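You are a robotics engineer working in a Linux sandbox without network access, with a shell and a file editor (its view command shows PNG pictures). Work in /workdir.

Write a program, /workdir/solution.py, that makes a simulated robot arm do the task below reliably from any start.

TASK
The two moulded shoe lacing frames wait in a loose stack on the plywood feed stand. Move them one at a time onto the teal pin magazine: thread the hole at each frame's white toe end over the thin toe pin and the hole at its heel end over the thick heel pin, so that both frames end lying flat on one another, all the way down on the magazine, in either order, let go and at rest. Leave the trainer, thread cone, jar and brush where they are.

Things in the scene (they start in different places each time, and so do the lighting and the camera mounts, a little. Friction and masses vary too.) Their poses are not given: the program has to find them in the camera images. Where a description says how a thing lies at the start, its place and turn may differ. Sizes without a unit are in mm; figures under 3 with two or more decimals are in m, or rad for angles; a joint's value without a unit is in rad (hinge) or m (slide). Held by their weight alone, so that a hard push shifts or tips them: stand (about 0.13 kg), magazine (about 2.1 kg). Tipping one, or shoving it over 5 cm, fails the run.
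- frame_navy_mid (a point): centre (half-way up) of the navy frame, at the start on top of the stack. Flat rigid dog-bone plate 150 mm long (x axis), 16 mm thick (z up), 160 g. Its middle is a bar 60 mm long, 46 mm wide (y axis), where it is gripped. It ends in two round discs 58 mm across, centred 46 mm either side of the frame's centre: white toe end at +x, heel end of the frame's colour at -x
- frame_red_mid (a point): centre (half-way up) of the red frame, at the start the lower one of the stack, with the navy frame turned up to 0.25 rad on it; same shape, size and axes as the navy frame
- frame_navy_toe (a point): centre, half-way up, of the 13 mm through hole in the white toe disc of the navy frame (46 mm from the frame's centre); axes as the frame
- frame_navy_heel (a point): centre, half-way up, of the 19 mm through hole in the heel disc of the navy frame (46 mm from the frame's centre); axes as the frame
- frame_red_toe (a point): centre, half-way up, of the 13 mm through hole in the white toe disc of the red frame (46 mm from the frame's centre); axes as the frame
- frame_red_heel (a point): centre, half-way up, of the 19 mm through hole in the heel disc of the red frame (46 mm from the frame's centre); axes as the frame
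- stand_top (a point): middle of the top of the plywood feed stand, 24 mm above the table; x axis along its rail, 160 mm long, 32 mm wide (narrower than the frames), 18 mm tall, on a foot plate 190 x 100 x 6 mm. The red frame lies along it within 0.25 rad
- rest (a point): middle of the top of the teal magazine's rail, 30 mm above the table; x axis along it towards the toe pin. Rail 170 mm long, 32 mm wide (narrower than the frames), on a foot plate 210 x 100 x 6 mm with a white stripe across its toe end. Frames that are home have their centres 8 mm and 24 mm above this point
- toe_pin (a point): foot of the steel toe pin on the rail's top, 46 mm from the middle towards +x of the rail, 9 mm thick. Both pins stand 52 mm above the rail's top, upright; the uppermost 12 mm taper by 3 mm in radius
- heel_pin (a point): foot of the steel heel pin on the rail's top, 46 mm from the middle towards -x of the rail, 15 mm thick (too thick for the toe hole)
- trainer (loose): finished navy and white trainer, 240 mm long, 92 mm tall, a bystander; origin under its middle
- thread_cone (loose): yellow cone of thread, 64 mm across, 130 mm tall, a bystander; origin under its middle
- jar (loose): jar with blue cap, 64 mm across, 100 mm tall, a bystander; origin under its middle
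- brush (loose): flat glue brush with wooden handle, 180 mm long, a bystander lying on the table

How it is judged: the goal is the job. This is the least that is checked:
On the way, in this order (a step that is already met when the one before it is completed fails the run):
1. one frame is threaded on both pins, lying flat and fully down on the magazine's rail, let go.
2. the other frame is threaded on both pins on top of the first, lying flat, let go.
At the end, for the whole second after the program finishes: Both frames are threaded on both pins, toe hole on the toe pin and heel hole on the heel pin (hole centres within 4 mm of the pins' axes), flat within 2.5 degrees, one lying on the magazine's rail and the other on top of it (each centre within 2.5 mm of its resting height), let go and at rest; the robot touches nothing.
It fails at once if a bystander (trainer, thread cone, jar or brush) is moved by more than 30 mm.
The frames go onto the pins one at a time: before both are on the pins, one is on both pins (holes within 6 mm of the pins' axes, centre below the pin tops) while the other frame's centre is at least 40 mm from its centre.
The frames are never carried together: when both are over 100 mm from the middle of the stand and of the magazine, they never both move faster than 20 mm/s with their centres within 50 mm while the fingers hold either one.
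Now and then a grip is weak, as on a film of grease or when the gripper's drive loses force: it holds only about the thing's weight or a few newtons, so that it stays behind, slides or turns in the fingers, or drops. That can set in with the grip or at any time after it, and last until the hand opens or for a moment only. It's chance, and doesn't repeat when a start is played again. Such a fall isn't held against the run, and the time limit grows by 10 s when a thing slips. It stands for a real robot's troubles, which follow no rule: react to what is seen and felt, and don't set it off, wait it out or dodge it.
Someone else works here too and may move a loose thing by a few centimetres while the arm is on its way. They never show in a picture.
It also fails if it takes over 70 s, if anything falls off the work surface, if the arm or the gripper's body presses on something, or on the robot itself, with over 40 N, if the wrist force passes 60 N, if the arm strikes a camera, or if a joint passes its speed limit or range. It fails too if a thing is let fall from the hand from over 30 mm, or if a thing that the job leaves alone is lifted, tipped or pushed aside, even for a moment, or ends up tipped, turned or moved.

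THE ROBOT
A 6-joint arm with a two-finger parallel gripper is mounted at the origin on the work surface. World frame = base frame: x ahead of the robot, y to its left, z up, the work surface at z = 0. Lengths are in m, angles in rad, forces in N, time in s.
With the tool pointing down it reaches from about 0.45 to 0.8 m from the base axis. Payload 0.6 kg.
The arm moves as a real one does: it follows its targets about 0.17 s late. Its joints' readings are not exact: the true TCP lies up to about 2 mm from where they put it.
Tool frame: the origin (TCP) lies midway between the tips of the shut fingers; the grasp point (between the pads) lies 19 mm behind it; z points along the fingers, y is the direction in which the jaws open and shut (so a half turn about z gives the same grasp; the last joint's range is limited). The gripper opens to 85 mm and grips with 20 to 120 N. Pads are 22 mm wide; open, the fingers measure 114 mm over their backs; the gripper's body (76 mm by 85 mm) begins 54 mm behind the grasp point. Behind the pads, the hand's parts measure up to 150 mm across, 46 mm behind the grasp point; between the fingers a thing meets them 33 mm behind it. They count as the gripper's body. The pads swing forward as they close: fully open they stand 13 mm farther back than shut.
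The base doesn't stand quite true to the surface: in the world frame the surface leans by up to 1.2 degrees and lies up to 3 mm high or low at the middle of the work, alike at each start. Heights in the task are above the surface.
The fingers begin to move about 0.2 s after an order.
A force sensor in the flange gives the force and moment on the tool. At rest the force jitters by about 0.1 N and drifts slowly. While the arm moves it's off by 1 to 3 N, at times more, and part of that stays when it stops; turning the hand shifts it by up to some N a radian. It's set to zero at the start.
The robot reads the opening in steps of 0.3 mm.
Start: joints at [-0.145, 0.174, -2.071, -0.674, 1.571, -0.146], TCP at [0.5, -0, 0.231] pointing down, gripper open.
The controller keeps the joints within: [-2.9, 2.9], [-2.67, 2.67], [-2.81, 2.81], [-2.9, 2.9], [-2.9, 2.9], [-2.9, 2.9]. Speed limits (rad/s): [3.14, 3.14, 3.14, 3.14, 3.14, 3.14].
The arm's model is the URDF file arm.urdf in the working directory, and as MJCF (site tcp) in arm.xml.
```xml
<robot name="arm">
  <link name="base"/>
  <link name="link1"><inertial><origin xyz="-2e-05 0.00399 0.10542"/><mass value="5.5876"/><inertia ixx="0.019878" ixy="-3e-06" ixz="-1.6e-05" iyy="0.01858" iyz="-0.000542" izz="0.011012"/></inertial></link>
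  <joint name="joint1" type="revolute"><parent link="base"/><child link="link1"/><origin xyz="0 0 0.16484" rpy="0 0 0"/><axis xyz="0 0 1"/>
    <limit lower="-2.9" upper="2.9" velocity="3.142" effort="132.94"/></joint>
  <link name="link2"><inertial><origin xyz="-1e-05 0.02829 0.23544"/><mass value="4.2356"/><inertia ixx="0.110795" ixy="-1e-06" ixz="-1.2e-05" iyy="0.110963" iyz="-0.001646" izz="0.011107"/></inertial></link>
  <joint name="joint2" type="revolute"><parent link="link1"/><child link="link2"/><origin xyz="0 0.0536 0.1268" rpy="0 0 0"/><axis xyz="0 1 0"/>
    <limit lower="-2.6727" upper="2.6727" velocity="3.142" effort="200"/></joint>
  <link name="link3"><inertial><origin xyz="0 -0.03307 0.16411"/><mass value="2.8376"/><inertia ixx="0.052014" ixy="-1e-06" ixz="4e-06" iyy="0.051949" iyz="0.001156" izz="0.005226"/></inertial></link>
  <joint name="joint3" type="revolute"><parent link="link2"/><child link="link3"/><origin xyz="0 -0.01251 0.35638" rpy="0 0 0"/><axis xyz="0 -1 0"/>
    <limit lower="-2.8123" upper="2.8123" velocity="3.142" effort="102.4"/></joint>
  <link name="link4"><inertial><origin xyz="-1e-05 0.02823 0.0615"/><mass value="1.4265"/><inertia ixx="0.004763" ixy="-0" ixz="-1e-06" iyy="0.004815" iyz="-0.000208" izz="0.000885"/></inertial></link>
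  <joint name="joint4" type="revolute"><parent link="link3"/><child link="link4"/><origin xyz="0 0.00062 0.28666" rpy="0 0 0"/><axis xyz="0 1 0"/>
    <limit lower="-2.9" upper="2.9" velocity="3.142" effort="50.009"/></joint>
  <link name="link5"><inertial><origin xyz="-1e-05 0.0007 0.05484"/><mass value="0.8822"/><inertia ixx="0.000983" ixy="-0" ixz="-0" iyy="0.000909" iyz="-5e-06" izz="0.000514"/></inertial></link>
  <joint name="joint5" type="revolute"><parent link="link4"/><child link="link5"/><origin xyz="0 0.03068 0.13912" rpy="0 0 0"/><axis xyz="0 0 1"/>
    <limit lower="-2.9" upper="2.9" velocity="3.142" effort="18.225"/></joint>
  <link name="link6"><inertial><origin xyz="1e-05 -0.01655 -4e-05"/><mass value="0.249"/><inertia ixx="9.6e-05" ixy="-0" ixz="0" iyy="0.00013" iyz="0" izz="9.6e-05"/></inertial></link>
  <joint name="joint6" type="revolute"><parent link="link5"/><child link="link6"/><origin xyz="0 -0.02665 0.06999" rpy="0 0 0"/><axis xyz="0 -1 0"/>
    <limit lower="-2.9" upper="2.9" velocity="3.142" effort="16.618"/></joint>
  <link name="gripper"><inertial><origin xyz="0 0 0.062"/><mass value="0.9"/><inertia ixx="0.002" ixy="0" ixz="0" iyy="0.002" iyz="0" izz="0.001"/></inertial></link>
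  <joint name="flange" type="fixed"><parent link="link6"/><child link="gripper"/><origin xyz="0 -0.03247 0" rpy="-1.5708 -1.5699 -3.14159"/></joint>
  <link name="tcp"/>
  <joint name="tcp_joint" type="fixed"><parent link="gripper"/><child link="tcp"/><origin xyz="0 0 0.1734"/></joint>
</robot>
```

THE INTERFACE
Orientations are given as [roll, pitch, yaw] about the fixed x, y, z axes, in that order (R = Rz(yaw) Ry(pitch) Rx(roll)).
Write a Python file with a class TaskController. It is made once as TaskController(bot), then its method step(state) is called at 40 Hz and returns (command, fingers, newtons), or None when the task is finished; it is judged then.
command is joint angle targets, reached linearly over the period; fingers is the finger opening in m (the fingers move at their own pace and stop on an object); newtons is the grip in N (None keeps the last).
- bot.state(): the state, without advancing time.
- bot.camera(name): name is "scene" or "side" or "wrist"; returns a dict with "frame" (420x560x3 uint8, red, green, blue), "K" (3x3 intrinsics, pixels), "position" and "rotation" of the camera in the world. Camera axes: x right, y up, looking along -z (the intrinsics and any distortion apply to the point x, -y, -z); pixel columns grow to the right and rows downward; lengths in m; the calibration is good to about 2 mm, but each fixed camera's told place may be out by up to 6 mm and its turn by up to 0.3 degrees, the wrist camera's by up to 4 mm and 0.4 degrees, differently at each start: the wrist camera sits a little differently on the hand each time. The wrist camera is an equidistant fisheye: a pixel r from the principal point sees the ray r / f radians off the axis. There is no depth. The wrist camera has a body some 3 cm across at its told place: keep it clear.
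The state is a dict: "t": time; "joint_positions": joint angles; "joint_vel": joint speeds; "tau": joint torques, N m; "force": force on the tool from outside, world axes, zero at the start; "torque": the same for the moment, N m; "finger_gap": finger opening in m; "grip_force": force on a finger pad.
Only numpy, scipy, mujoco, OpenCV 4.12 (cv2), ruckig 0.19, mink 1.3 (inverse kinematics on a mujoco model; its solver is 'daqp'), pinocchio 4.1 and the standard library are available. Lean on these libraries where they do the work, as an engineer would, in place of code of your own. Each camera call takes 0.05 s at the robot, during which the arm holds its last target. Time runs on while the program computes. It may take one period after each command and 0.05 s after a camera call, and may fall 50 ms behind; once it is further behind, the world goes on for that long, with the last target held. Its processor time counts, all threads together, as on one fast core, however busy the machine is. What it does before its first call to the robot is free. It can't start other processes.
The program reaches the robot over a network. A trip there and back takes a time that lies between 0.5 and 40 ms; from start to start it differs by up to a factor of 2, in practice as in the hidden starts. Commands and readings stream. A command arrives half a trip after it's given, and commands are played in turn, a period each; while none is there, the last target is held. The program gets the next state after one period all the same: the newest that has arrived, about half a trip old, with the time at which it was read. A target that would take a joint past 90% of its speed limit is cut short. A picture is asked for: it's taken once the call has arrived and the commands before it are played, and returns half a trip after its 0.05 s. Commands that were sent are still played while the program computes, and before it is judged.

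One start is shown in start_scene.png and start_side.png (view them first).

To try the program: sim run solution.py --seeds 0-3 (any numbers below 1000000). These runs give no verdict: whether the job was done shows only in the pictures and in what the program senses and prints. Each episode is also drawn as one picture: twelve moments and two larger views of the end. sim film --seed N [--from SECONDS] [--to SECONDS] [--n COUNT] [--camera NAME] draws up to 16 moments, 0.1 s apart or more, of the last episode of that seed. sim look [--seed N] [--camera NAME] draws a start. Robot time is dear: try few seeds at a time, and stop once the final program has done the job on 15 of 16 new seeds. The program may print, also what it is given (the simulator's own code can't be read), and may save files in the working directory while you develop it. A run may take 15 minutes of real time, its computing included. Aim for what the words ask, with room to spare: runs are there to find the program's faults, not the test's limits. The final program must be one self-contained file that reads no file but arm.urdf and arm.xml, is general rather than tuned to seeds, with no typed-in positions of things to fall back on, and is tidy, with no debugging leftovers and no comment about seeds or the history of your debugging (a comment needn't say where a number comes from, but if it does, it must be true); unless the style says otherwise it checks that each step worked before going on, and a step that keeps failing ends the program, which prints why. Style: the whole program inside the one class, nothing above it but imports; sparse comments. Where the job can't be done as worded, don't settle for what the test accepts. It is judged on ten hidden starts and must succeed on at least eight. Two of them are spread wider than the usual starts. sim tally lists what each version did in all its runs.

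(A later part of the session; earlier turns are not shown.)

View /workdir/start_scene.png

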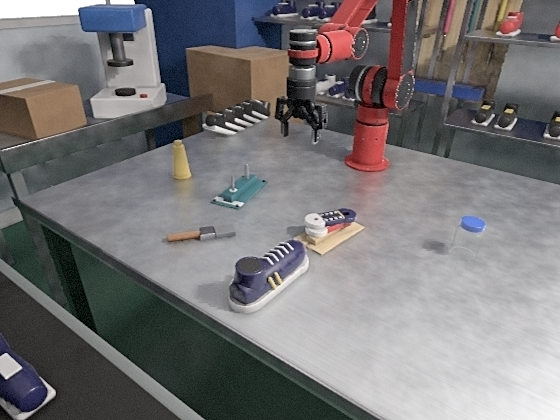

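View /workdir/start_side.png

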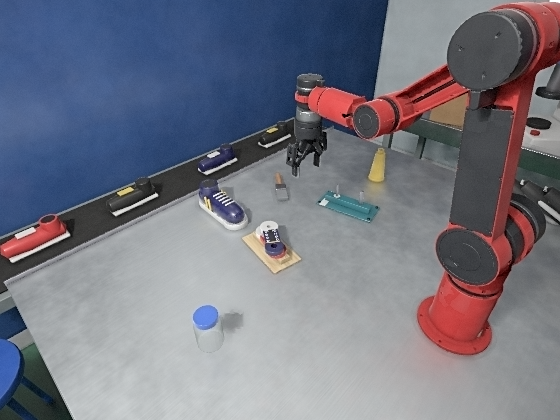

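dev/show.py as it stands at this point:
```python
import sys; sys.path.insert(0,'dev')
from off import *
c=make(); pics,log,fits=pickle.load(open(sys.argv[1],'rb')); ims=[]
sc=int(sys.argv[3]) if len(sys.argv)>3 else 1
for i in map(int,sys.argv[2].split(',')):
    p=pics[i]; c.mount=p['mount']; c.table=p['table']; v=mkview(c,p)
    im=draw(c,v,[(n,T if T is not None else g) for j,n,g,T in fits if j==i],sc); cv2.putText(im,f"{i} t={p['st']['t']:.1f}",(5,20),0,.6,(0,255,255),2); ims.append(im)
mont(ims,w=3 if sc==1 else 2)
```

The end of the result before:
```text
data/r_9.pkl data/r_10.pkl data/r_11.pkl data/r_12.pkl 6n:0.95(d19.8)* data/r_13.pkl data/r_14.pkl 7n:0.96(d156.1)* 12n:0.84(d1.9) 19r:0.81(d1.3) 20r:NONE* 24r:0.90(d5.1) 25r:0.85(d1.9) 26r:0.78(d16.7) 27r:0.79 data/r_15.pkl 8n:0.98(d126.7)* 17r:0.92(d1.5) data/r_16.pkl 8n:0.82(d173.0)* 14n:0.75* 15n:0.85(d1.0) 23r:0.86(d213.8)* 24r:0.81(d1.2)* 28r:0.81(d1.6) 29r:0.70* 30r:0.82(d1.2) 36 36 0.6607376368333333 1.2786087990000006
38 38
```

```bash
cd /workdir; cat > dev/ends.py <<'E'
import sys,re,cv2,numpy as np
ims=[]
for s,f in re.findall(r'seed (\d+) drawn, picture: (\S+)',open(sys.argv[1]).read()):
    im=cv2.imread(f)[675:].copy(); a=cv2.resize(im[90:290,200:400],None,fx=2.25,fy=2.25,interpolation=cv2.INTER_CUBIC)
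    r=np.hstack([a,im[:450,600:]]); r=((r/255.)**.75*255).astype(np.uint8); cv2.putText(r,s,(5,25),0,.8,(0,255,255),2); ims.append(r)
if len(ims)%2: ims.append(ims[0]*0)
cv2.imwrite('m1.png',np.vstack([np.hstack(ims[i:i+2]) for i in range(0,len(ims),2)]))
E
sim run solution.py --seeds 100-103 | tee o1.txt; python dev/ends.py o1.txt
```

View /workdir/m1.png

```text
seed 100: ran (40.28 s, 2.23 s of it while the program computed)
  peaks (forces smoothed over 0.04 s; joint_speed as a share of its limit): {'wrist_N': 5.95, 'joint_speed': 0.61}
  printed:
    Both frames are home.
seed 101: ran (45.7 s, 1.66 s of it while the program computed)
  peaks (forces smoothed over 0.04 s; joint_speed as a share of its limit): {'wrist_N': 6.7, 'joint_speed': 0.55}
  printed:
    30.9 s, red frame: slipped from the fingers
    Both frames are home.
seed 102: ran (39.96 s, 1.45 s of it while the program computed)
  peaks (forces smoothed over 0.04 s; joint_speed as a share of its limit): {'wrist_N': 5.49, 'joint_speed': 0.49}; upsets: ['magazine was moved 26 mm at 3.7 s']
  printed:
    Both frames are home.
seed 103: ran (39.93 s, 1.61 s of it while the program computed)
  peaks (forces smoothed over 0.04 s; joint_speed as a share of its limit): {'wrist_N': 6.86, 'joint_speed': 0.48}; upsets: ['magazine was moved 18 mm at 3.6 s']
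  printed:
    Both frames are home.
seed 100 drawn, picture: /workdir/pics/film_21_100.png
seed 101 drawn, picture: /workdir/pics/film_21_101.png
seed 102 drawn, picture: /workdir/pics/film_21_102.png
seed 103 drawn, picture: /workdir/pics/film_21_103.png
4 run
```

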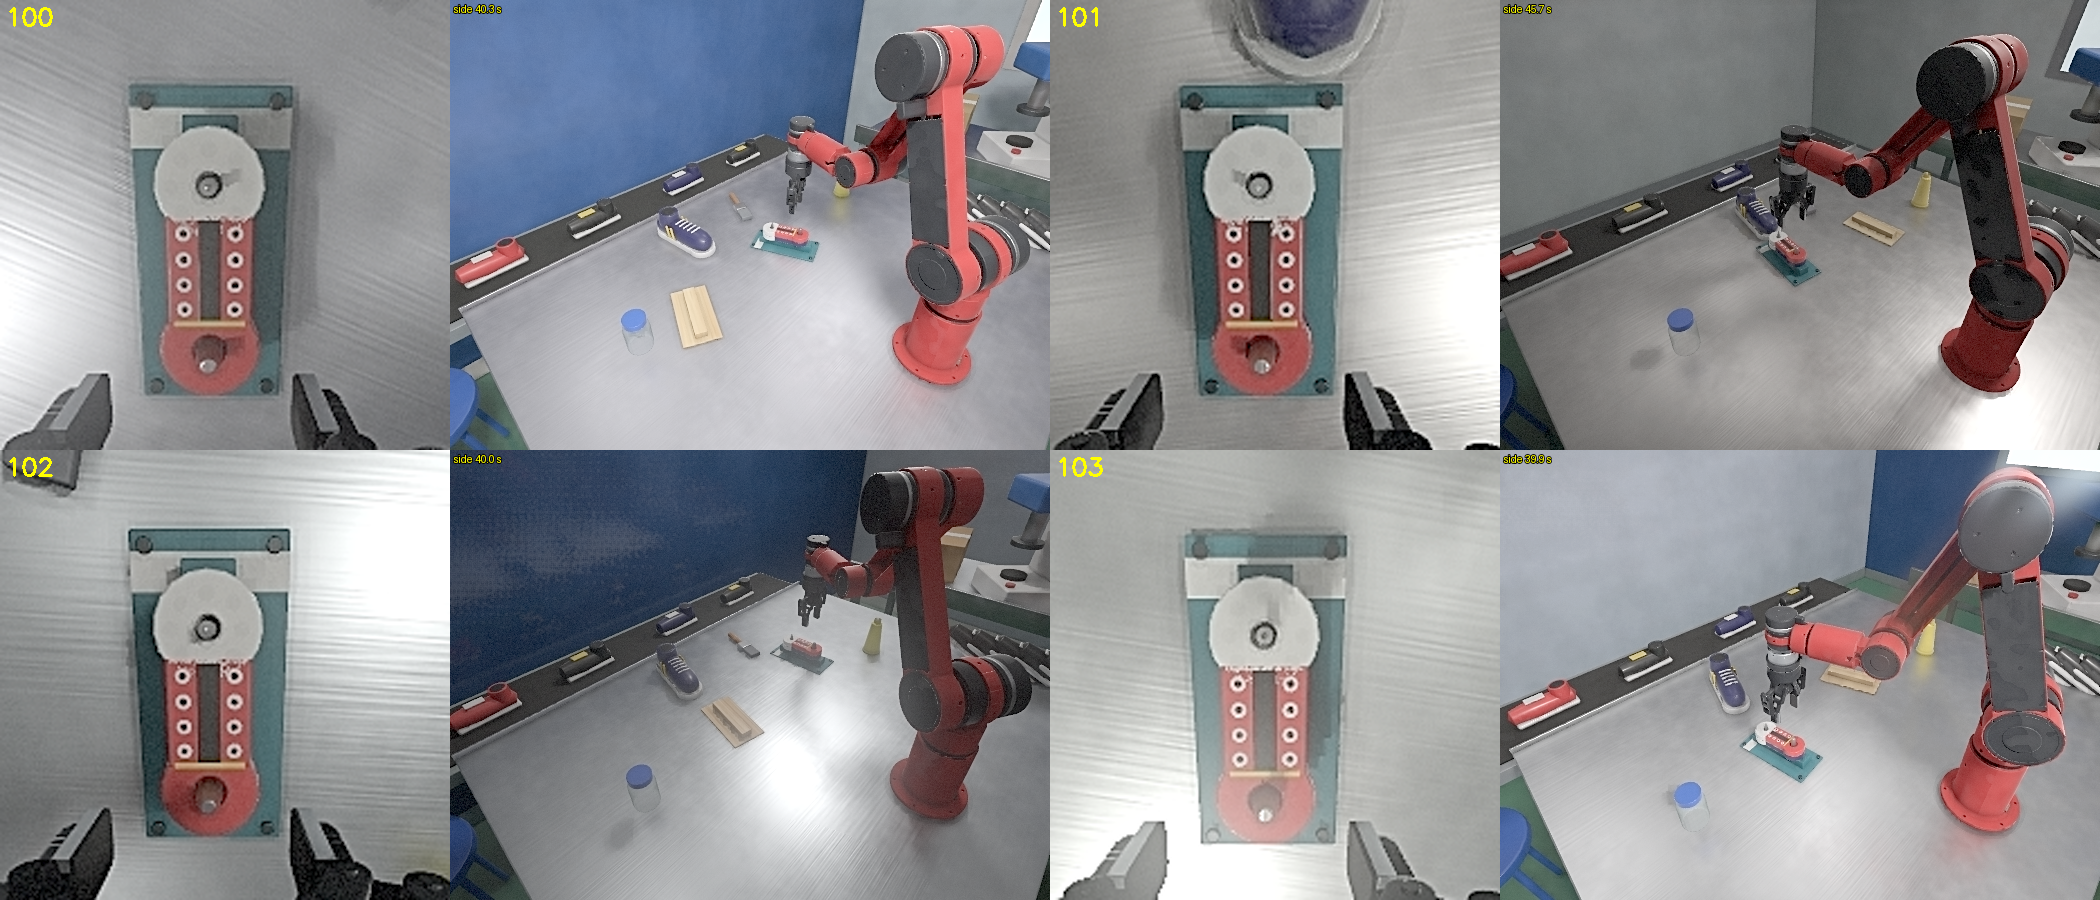

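```bash
cd /workdir; sim run solution.py --seeds 104-109 | tee o2.txt; python dev/ends.py o2.txt
```

View /workdir/m1.png

```text
seed 104: ran (39.16 s, 1.11 s of it while the program computed)
  peaks (forces smoothed over 0.04 s; joint_speed as a share of its limit): {'wrist_N': 7.06, 'joint_speed': 0.51}
  printed:
    Both frames are home.
seed 105: ran (40.52 s, 1.27 s of it while the program computed)
  peaks (forces smoothed over 0.04 s; joint_speed as a share of its limit): {'wrist_N': 6.6, 'joint_speed': 0.53}; upsets: ['magazine was moved 29 mm at 3.8 s']
  printed:
    Both frames are home.
seed 106: ran (39.92 s, 1.11 s of it while the program computed)
  peaks (forces smoothed over 0.04 s; joint_speed as a share of its limit): {'wrist_N': 5.25, 'joint_speed': 0.49}
  printed:
    Both frames are home.
seed 107: ran (40.0 s, 1.38 s of it while the program computed)
  peaks (forces smoothed over 0.04 s; joint_speed as a share of its limit): {'wrist_N': 6.93, 'joint_speed': 0.65}
  printed:
    Both frames are home.
seed 108: ran (40.43 s, 1.58 s of it while the program computed)
  peaks (forces smoothed over 0.04 s; joint_speed as a share of its limit): {'wrist_N': 7.74, 'joint_speed': 0.67}; upsets: ['magazine was moved 27 mm at 3.9 s']
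  printed:
    Both frames are home.
seed 109: ran (40.98 s, 2.02 s of it while the program computed)
  peaks (forces smoothed over 0.04 s; joint_speed as a share of its limit): {'wrist_N': 6.34, 'joint_speed': 0.5}
  printed:
    Both frames are home.
seed 104 drawn, picture: /workdir/pics/film_27_104.png
seed 105 drawn, picture: /workdir/pics/film_27_105.png
seed 106 drawn, picture: /workdir/pics/film_27_106.png
seed 107 drawn, picture: /workdir/pics/film_27_107.png
seed 108 drawn, picture: /workdir/pics/film_27_108.png
seed 109 drawn, picture: /workdir/pics/film_27_109.png
6 run
```

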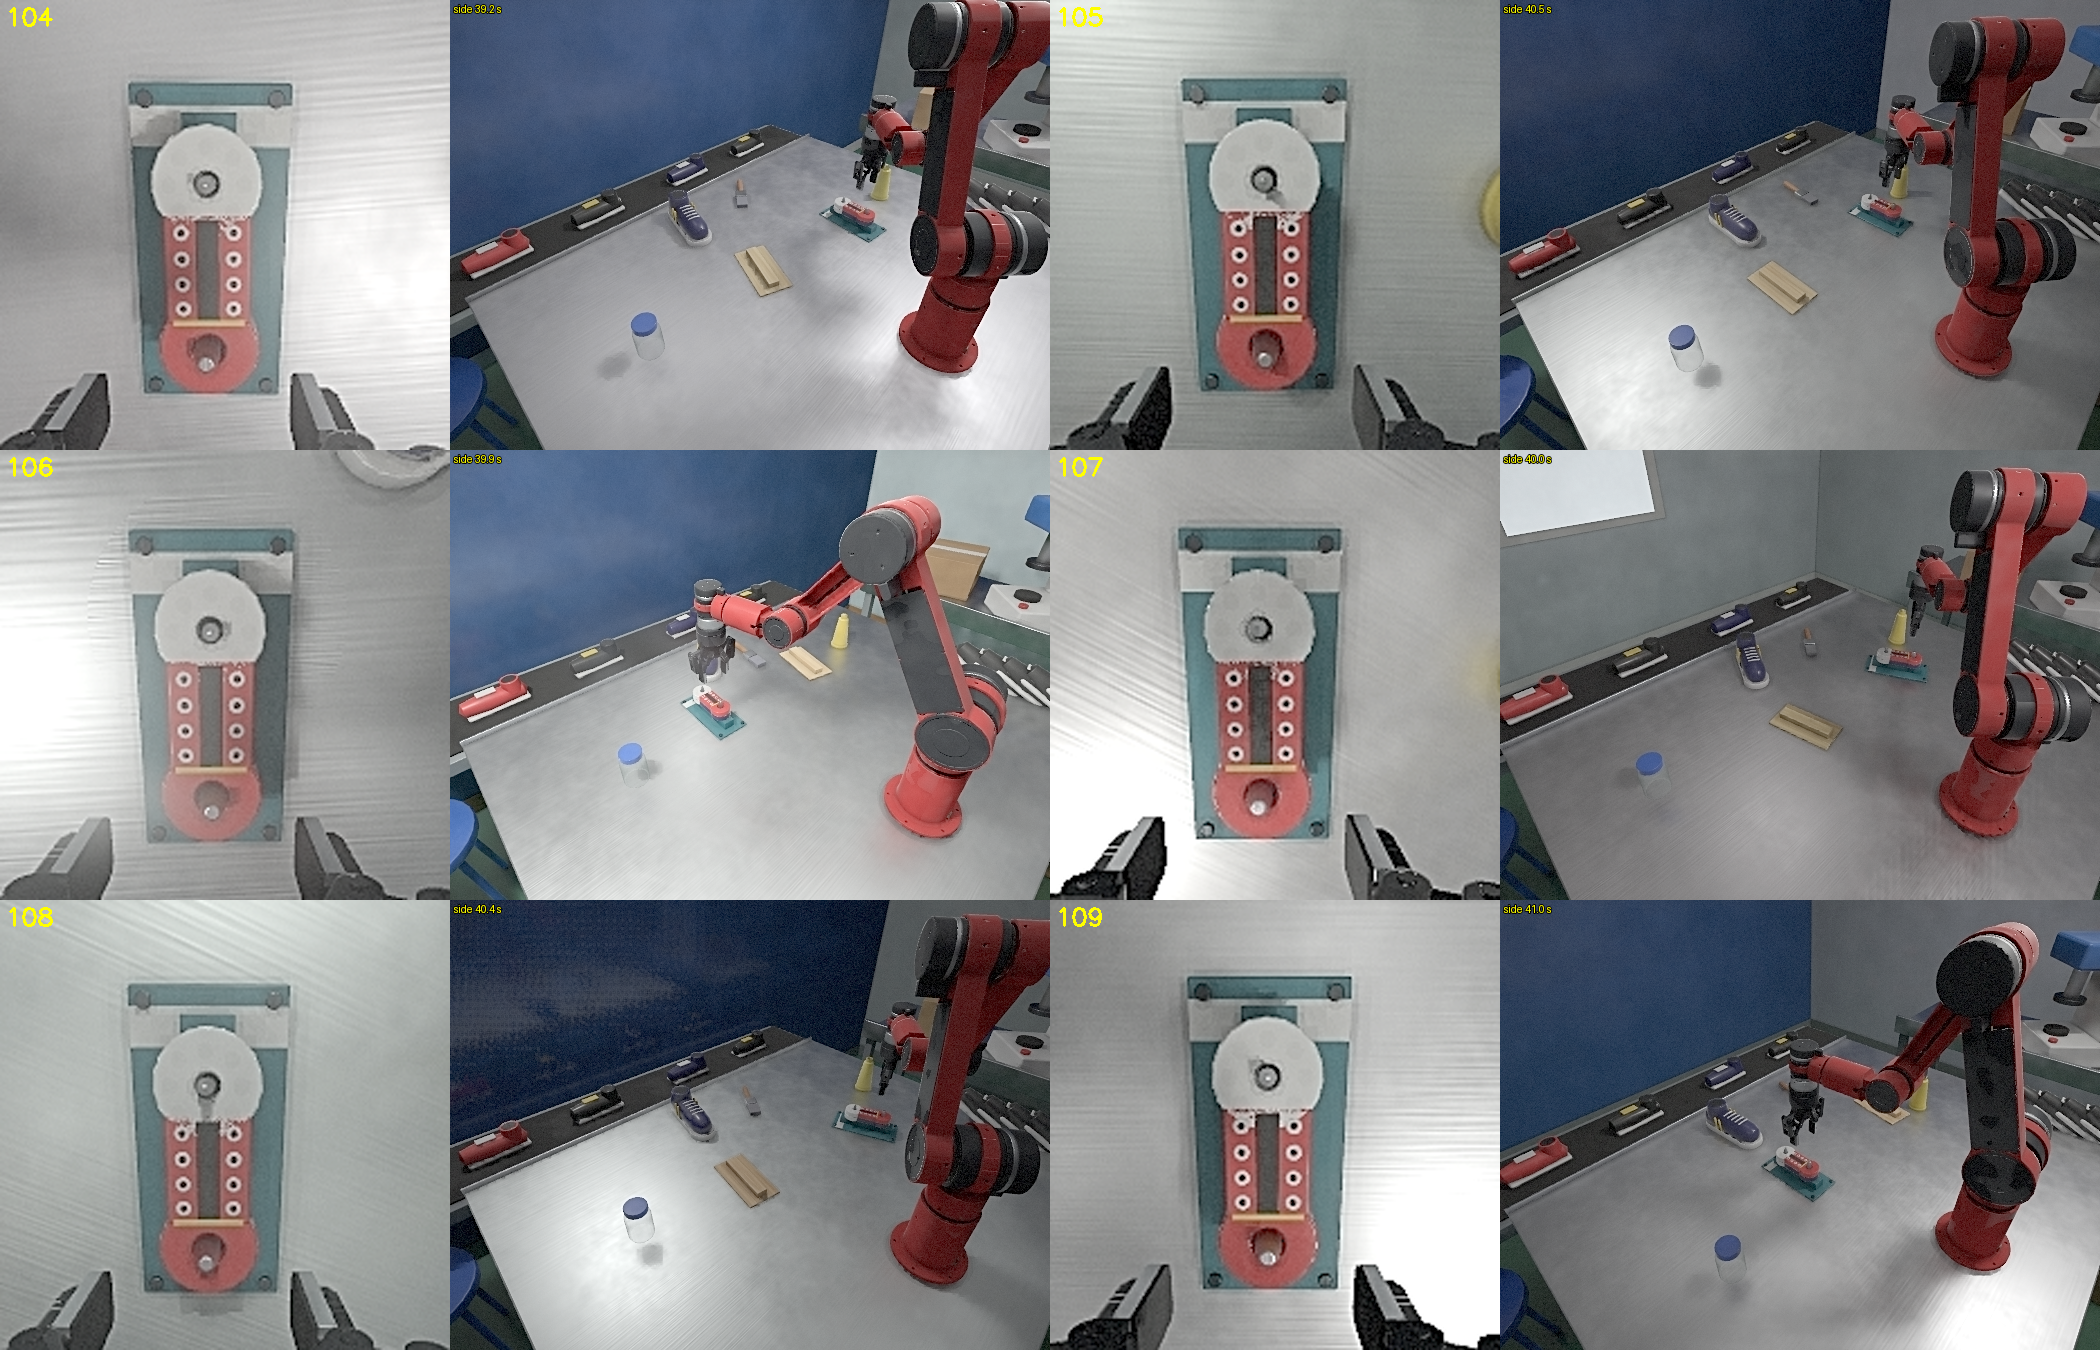

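```bash
cd /workdir; sim run solution.py --seeds 110-115 | tee o3.txt; python dev/ends.py o3.txt
```

View /workdir/m1.png

```text
seed 110: ran (39.12 s, 1.39 s of it while the program computed)
  peaks (forces smoothed over 0.04 s; joint_speed as a share of its limit): {'wrist_N': 5.99, 'joint_speed': 0.49}
  printed:
    Both frames are home.
seed 111: ran (40.25 s, 1.61 s of it while the program computed)
  peaks (forces smoothed over 0.04 s; joint_speed as a share of its limit): {'wrist_N': 6.43, 'joint_speed': 0.6}
  printed:
    Both frames are home.
seed 112: ran (40.71 s, 1.17 s of it while the program computed)
  peaks (forces smoothed over 0.04 s; joint_speed as a share of its limit): {'wrist_N': 6.57, 'joint_speed': 0.49}
  printed:
    Both frames are home.
seed 113: ran (38.2 s, 1.44 s of it while the program computed)
  peaks (forces smoothed over 0.04 s; joint_speed as a share of its limit): {'wrist_N': 6.48, 'joint_speed': 0.5}
  printed:
    Both frames are home.
seed 114: ran (38.54 s, 1.32 s of it while the program computed)
  peaks (forces smoothed over 0.04 s; joint_speed as a share of its limit): {'wrist_N': 4.96, 'joint_speed': 0.55}
  printed:
    Both frames are home.
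seed 115: ran (39.88 s, 1.21 s of it while the program computed)
  peaks (forces smoothed over 0.04 s; joint_speed as a share of its limit): {'wrist_N': 5.46, 'joint_speed': 0.58}
  printed:
    Both frames are home.
seed 110 drawn, picture: /workdir/pics/film_33_110.png
seed 111 drawn, picture: /workdir/pics/film_33_111.png
seed 112 drawn, picture: /workdir/pics/film_33_112.png
seed 113 drawn, picture: /workdir/pics/film_33_113.png
seed 114 drawn, picture: /workdir/pics/film_33_114.png
seed 115 drawn, picture: /workdir/pics/film_33_115.png
6 run
```

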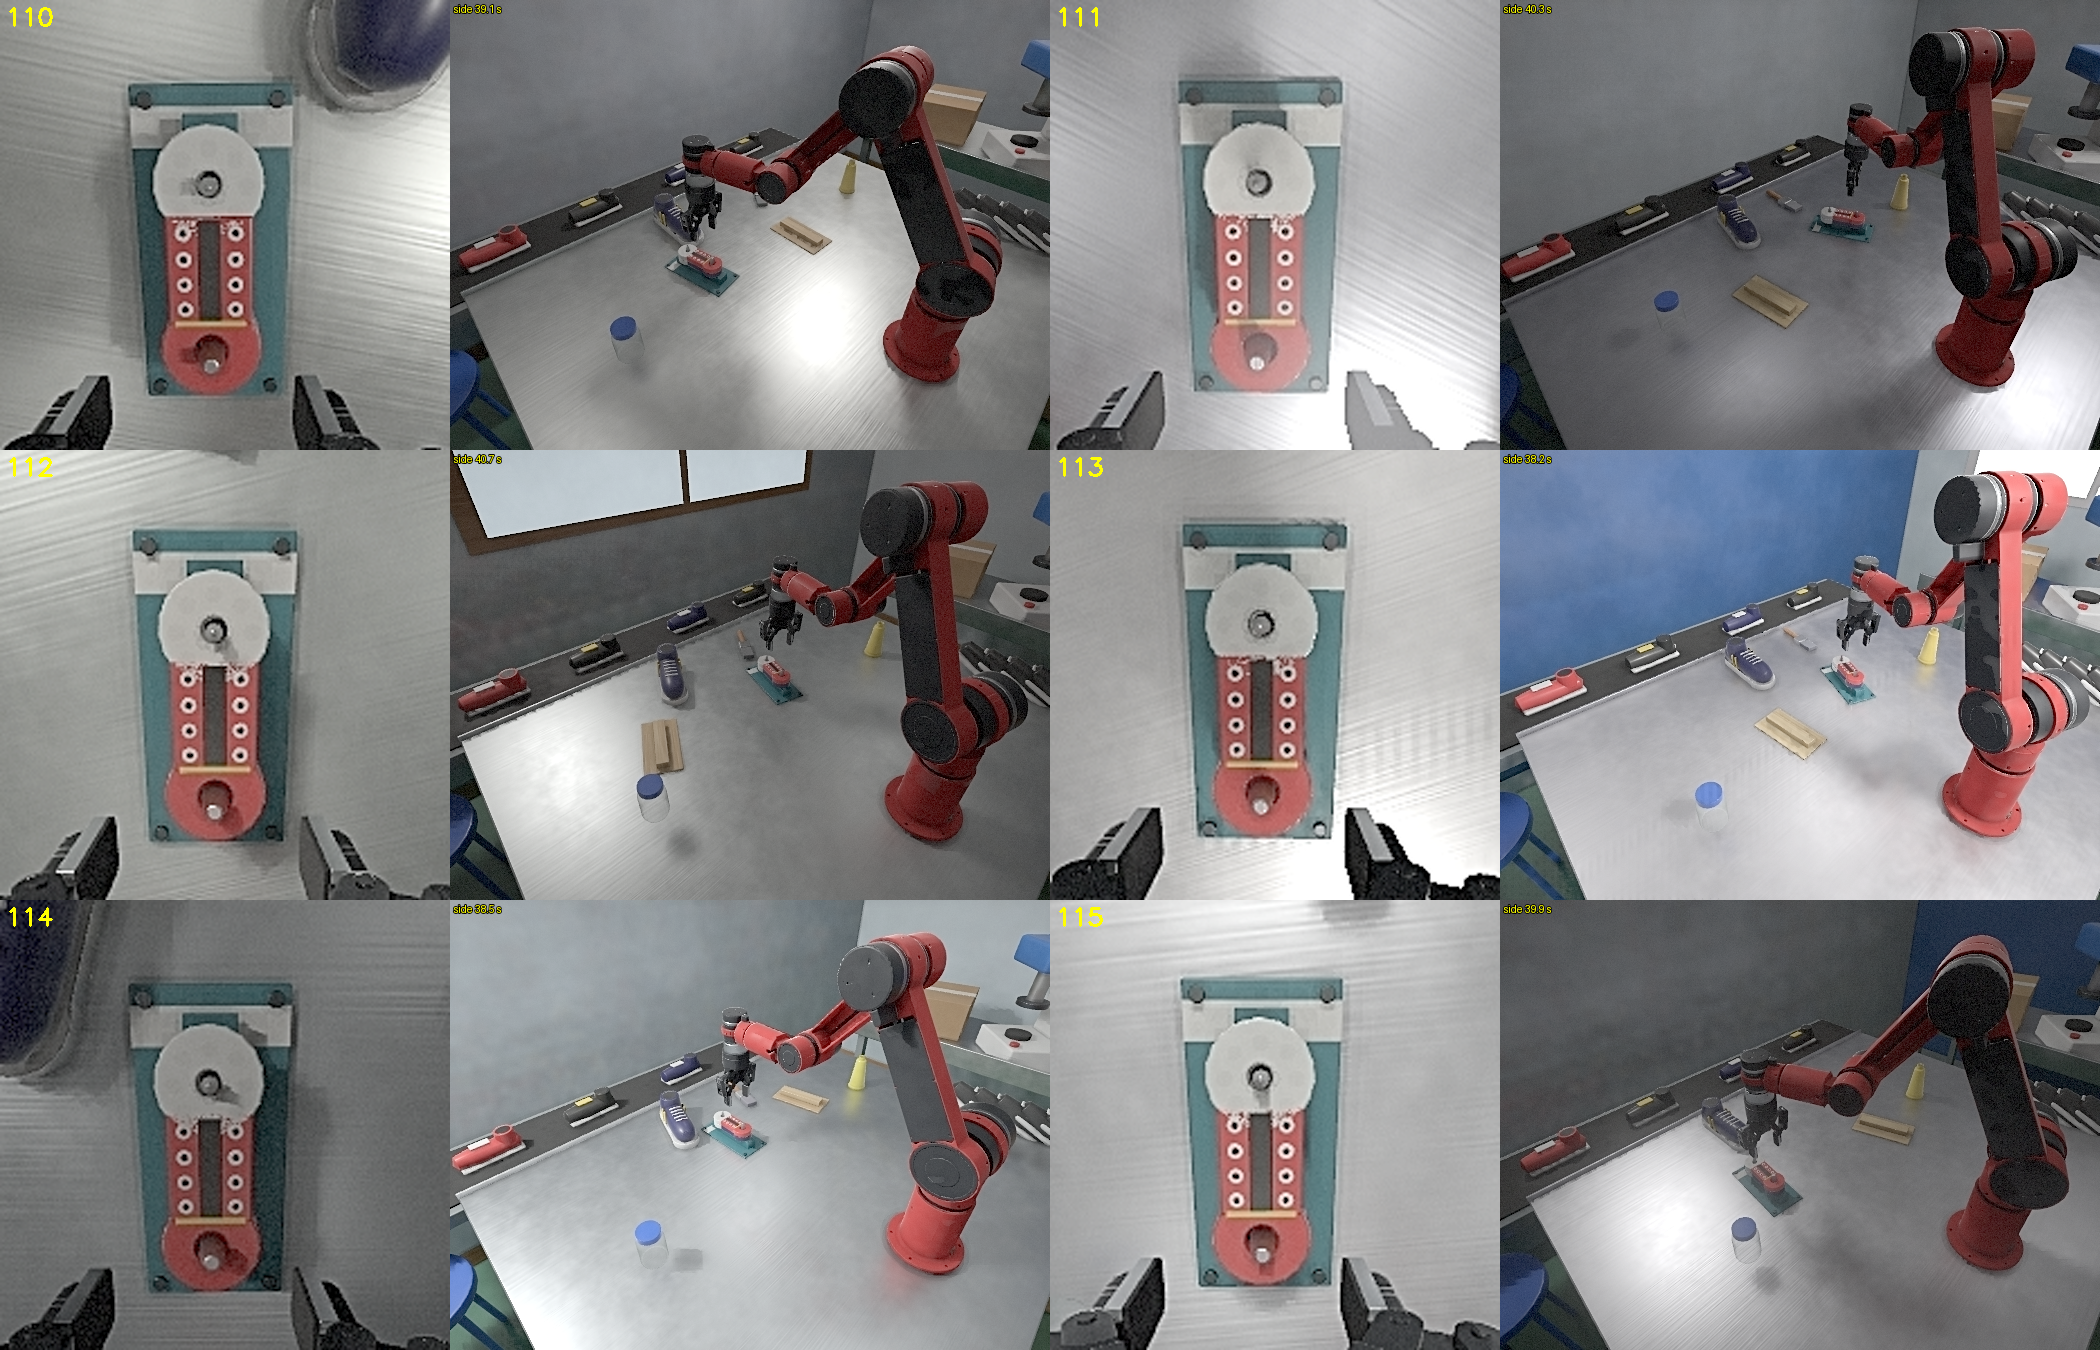

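```bash
cd /workdir; sim tally; grep -n -i 'seed\|debug\|pickle\|open(' solution.py; wc -l solution.py; python - <<'E'
import re,cv2,numpy as np
t=''.join(open(f'o{i}.txt').read() for i in (1,2,3)); ims=[]
for s,f in re.findall(r'seed (\d+) drawn, picture: (\S+)',t):
    im=cv2.imread(f); a,b=[cv2.cvtColor(x,cv2.COLOR_BGR2GRAY) for x in (im[:225,:300],im[450:675,900:1200])]
    r=cv2.resize(((np.dstack([a,a,b])/255.)**.7*255).astype(np.uint8)[55:185,30:300],None,fx=1.9,fy=1.9,interpolation=cv2.INTER_CUBIC); cv2.putText(r,s,(5,240),0,.7,(0,255,255),2); ims.append(r)
cv2.imwrite('m1.png',np.vstack([np.hstack(ims[i:i+4]) for i in range(0,16,4)]))
E
```

View /workdir/m1.png

```text
version 1, dev/probe.py: 1 runs, on seeds 0; peak wrist force 0 N, highest fall 0 mm, largest shift of a thing to be left alone 0 mm
version 2, dev/collect.py: 2 runs, on seeds 0-1; peak wrist force 2 N, highest fall 0 mm, largest shift of a thing to be left alone 0 mm
version 3, dev/dbg.py: 1 runs, on seeds 0; peak wrist force 1 N, highest fall 0 mm, largest shift of a thing to be left alone 0 mm
version 4, dev/dbg.py: 1 runs, on seeds 0; peak wrist force 7 N, highest fall 0 mm, largest shift of a thing to be left alone 0 mm
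version 5, dev/dbg.py: 4 runs, on seeds 1-4; peak wrist force 7 N, highest fall 0 mm, largest shift of a thing to be left alone 0 mm
version 6, dev/dbg.py: 5 runs, on seeds 5-9; peak wrist force 8 N, highest fall 0 mm, largest shift of a thing to be left alone 0 mm
version 7, dev/dbg.py: 1 runs, on seeds 10; peak wrist force 7 N, highest fall 120 mm, largest shift of a thing to be left alone 1 mm
version 8, dev/dbg.py: 1 runs, on seeds 11; peak wrist force 12 N, highest fall 84 mm, largest shift of a thing to be left alone 0 mm
version 9, dev/dbg.py: 1 runs, on seeds 12; peak wrist force 8 N, highest fall 57 mm, largest shift of a thing to be left alone 0 mm
version 10, solution.py as it stands: 16 runs, on seeds 100-115; peak wrist force 8 N, highest fall 0 mm, largest shift of a thing to be left alone 0 mm
677 solution.py
```

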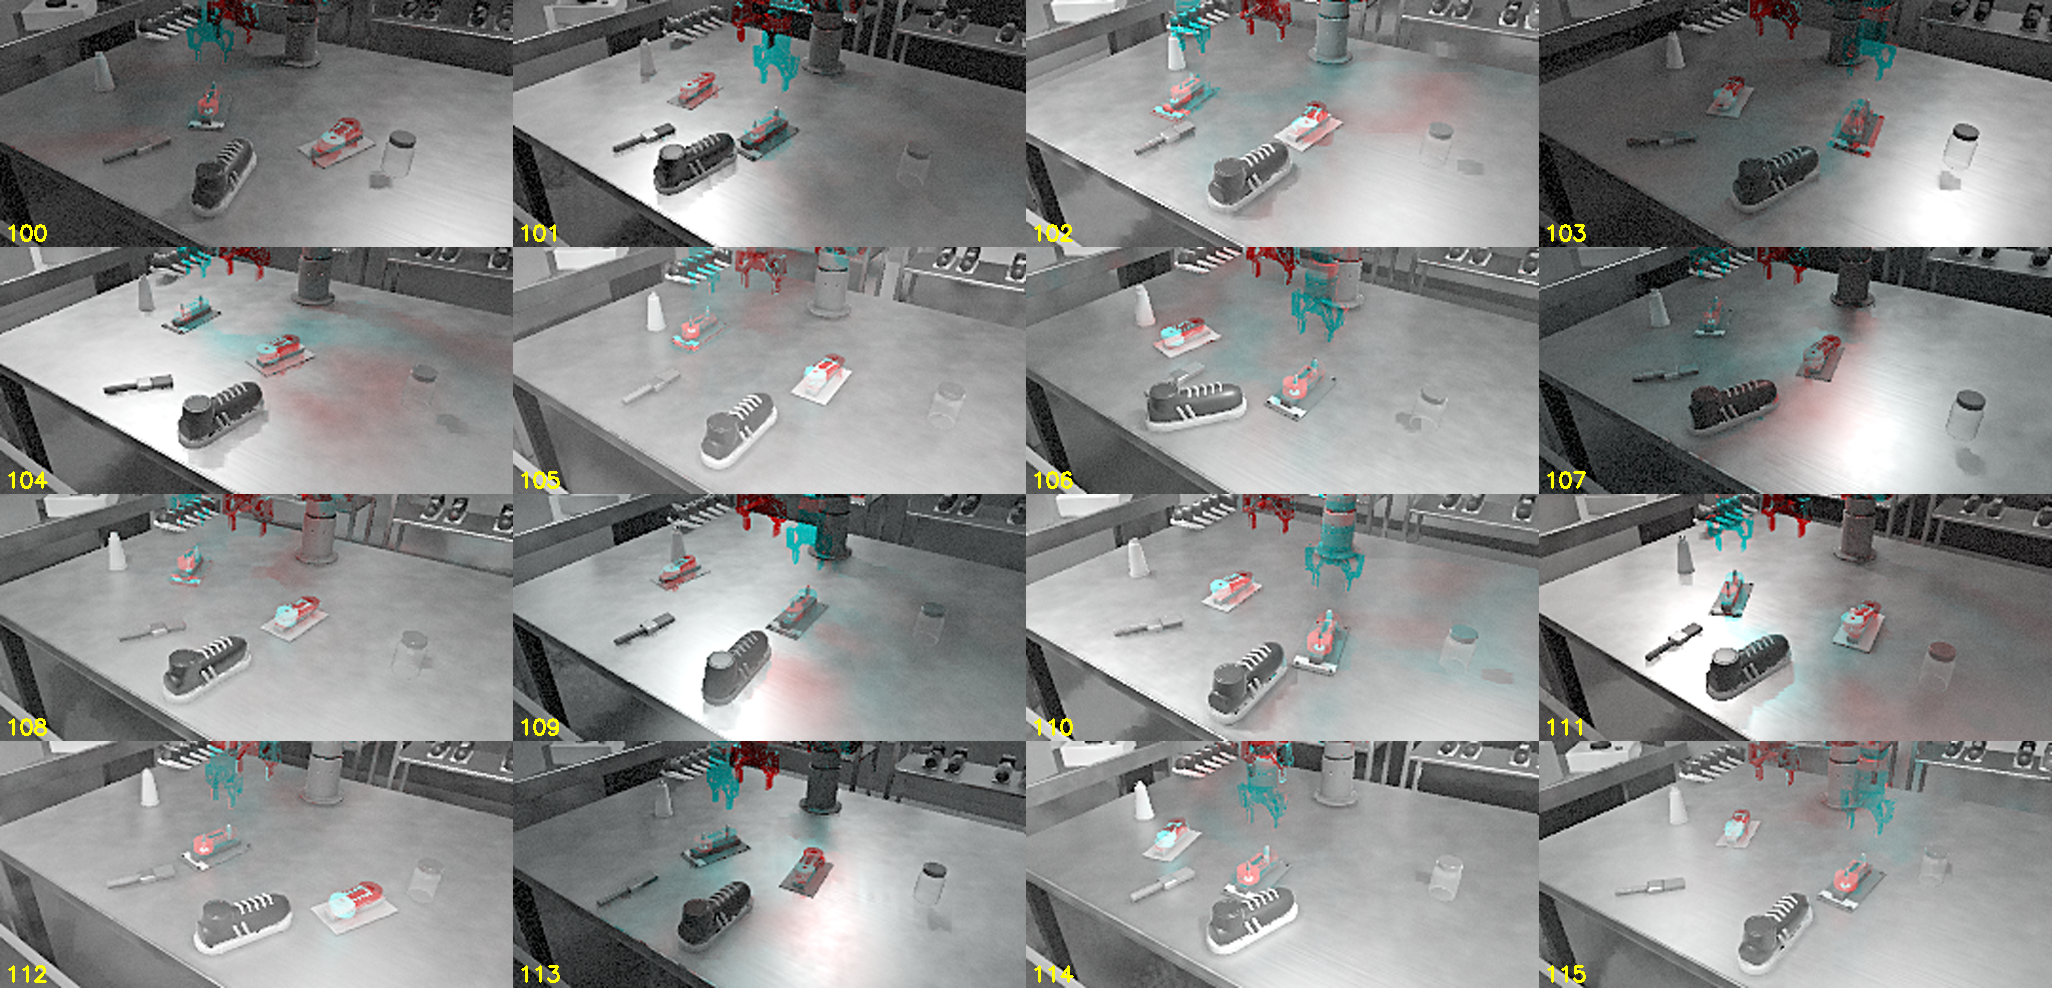

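```bash
cd /workdir; python dev/show.py data/r_16.pkl 10,16,31
```

View /workdir/m1.png

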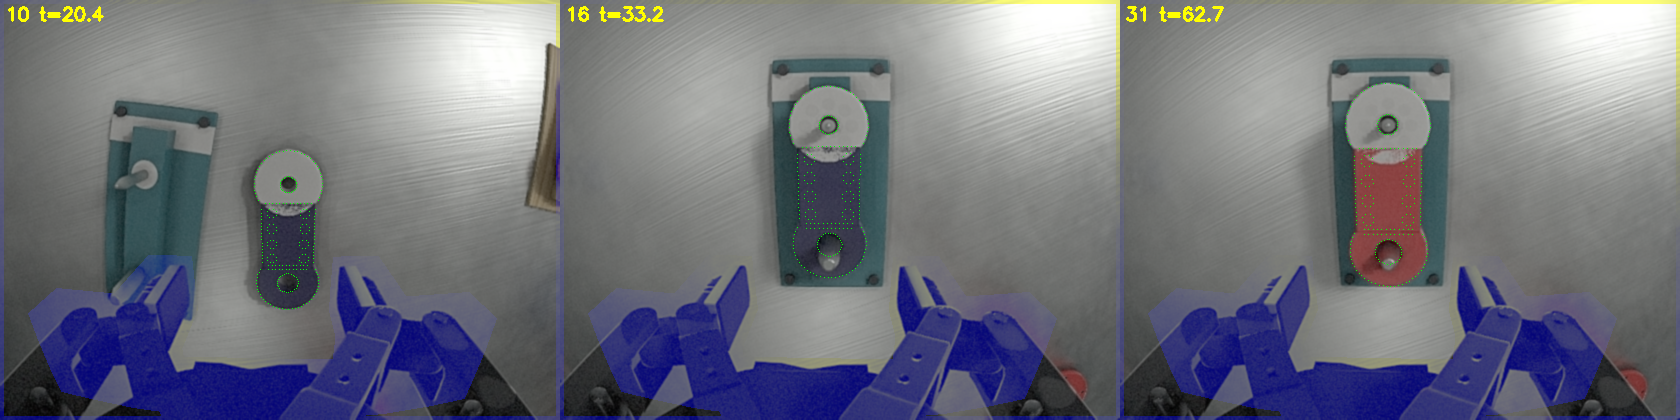

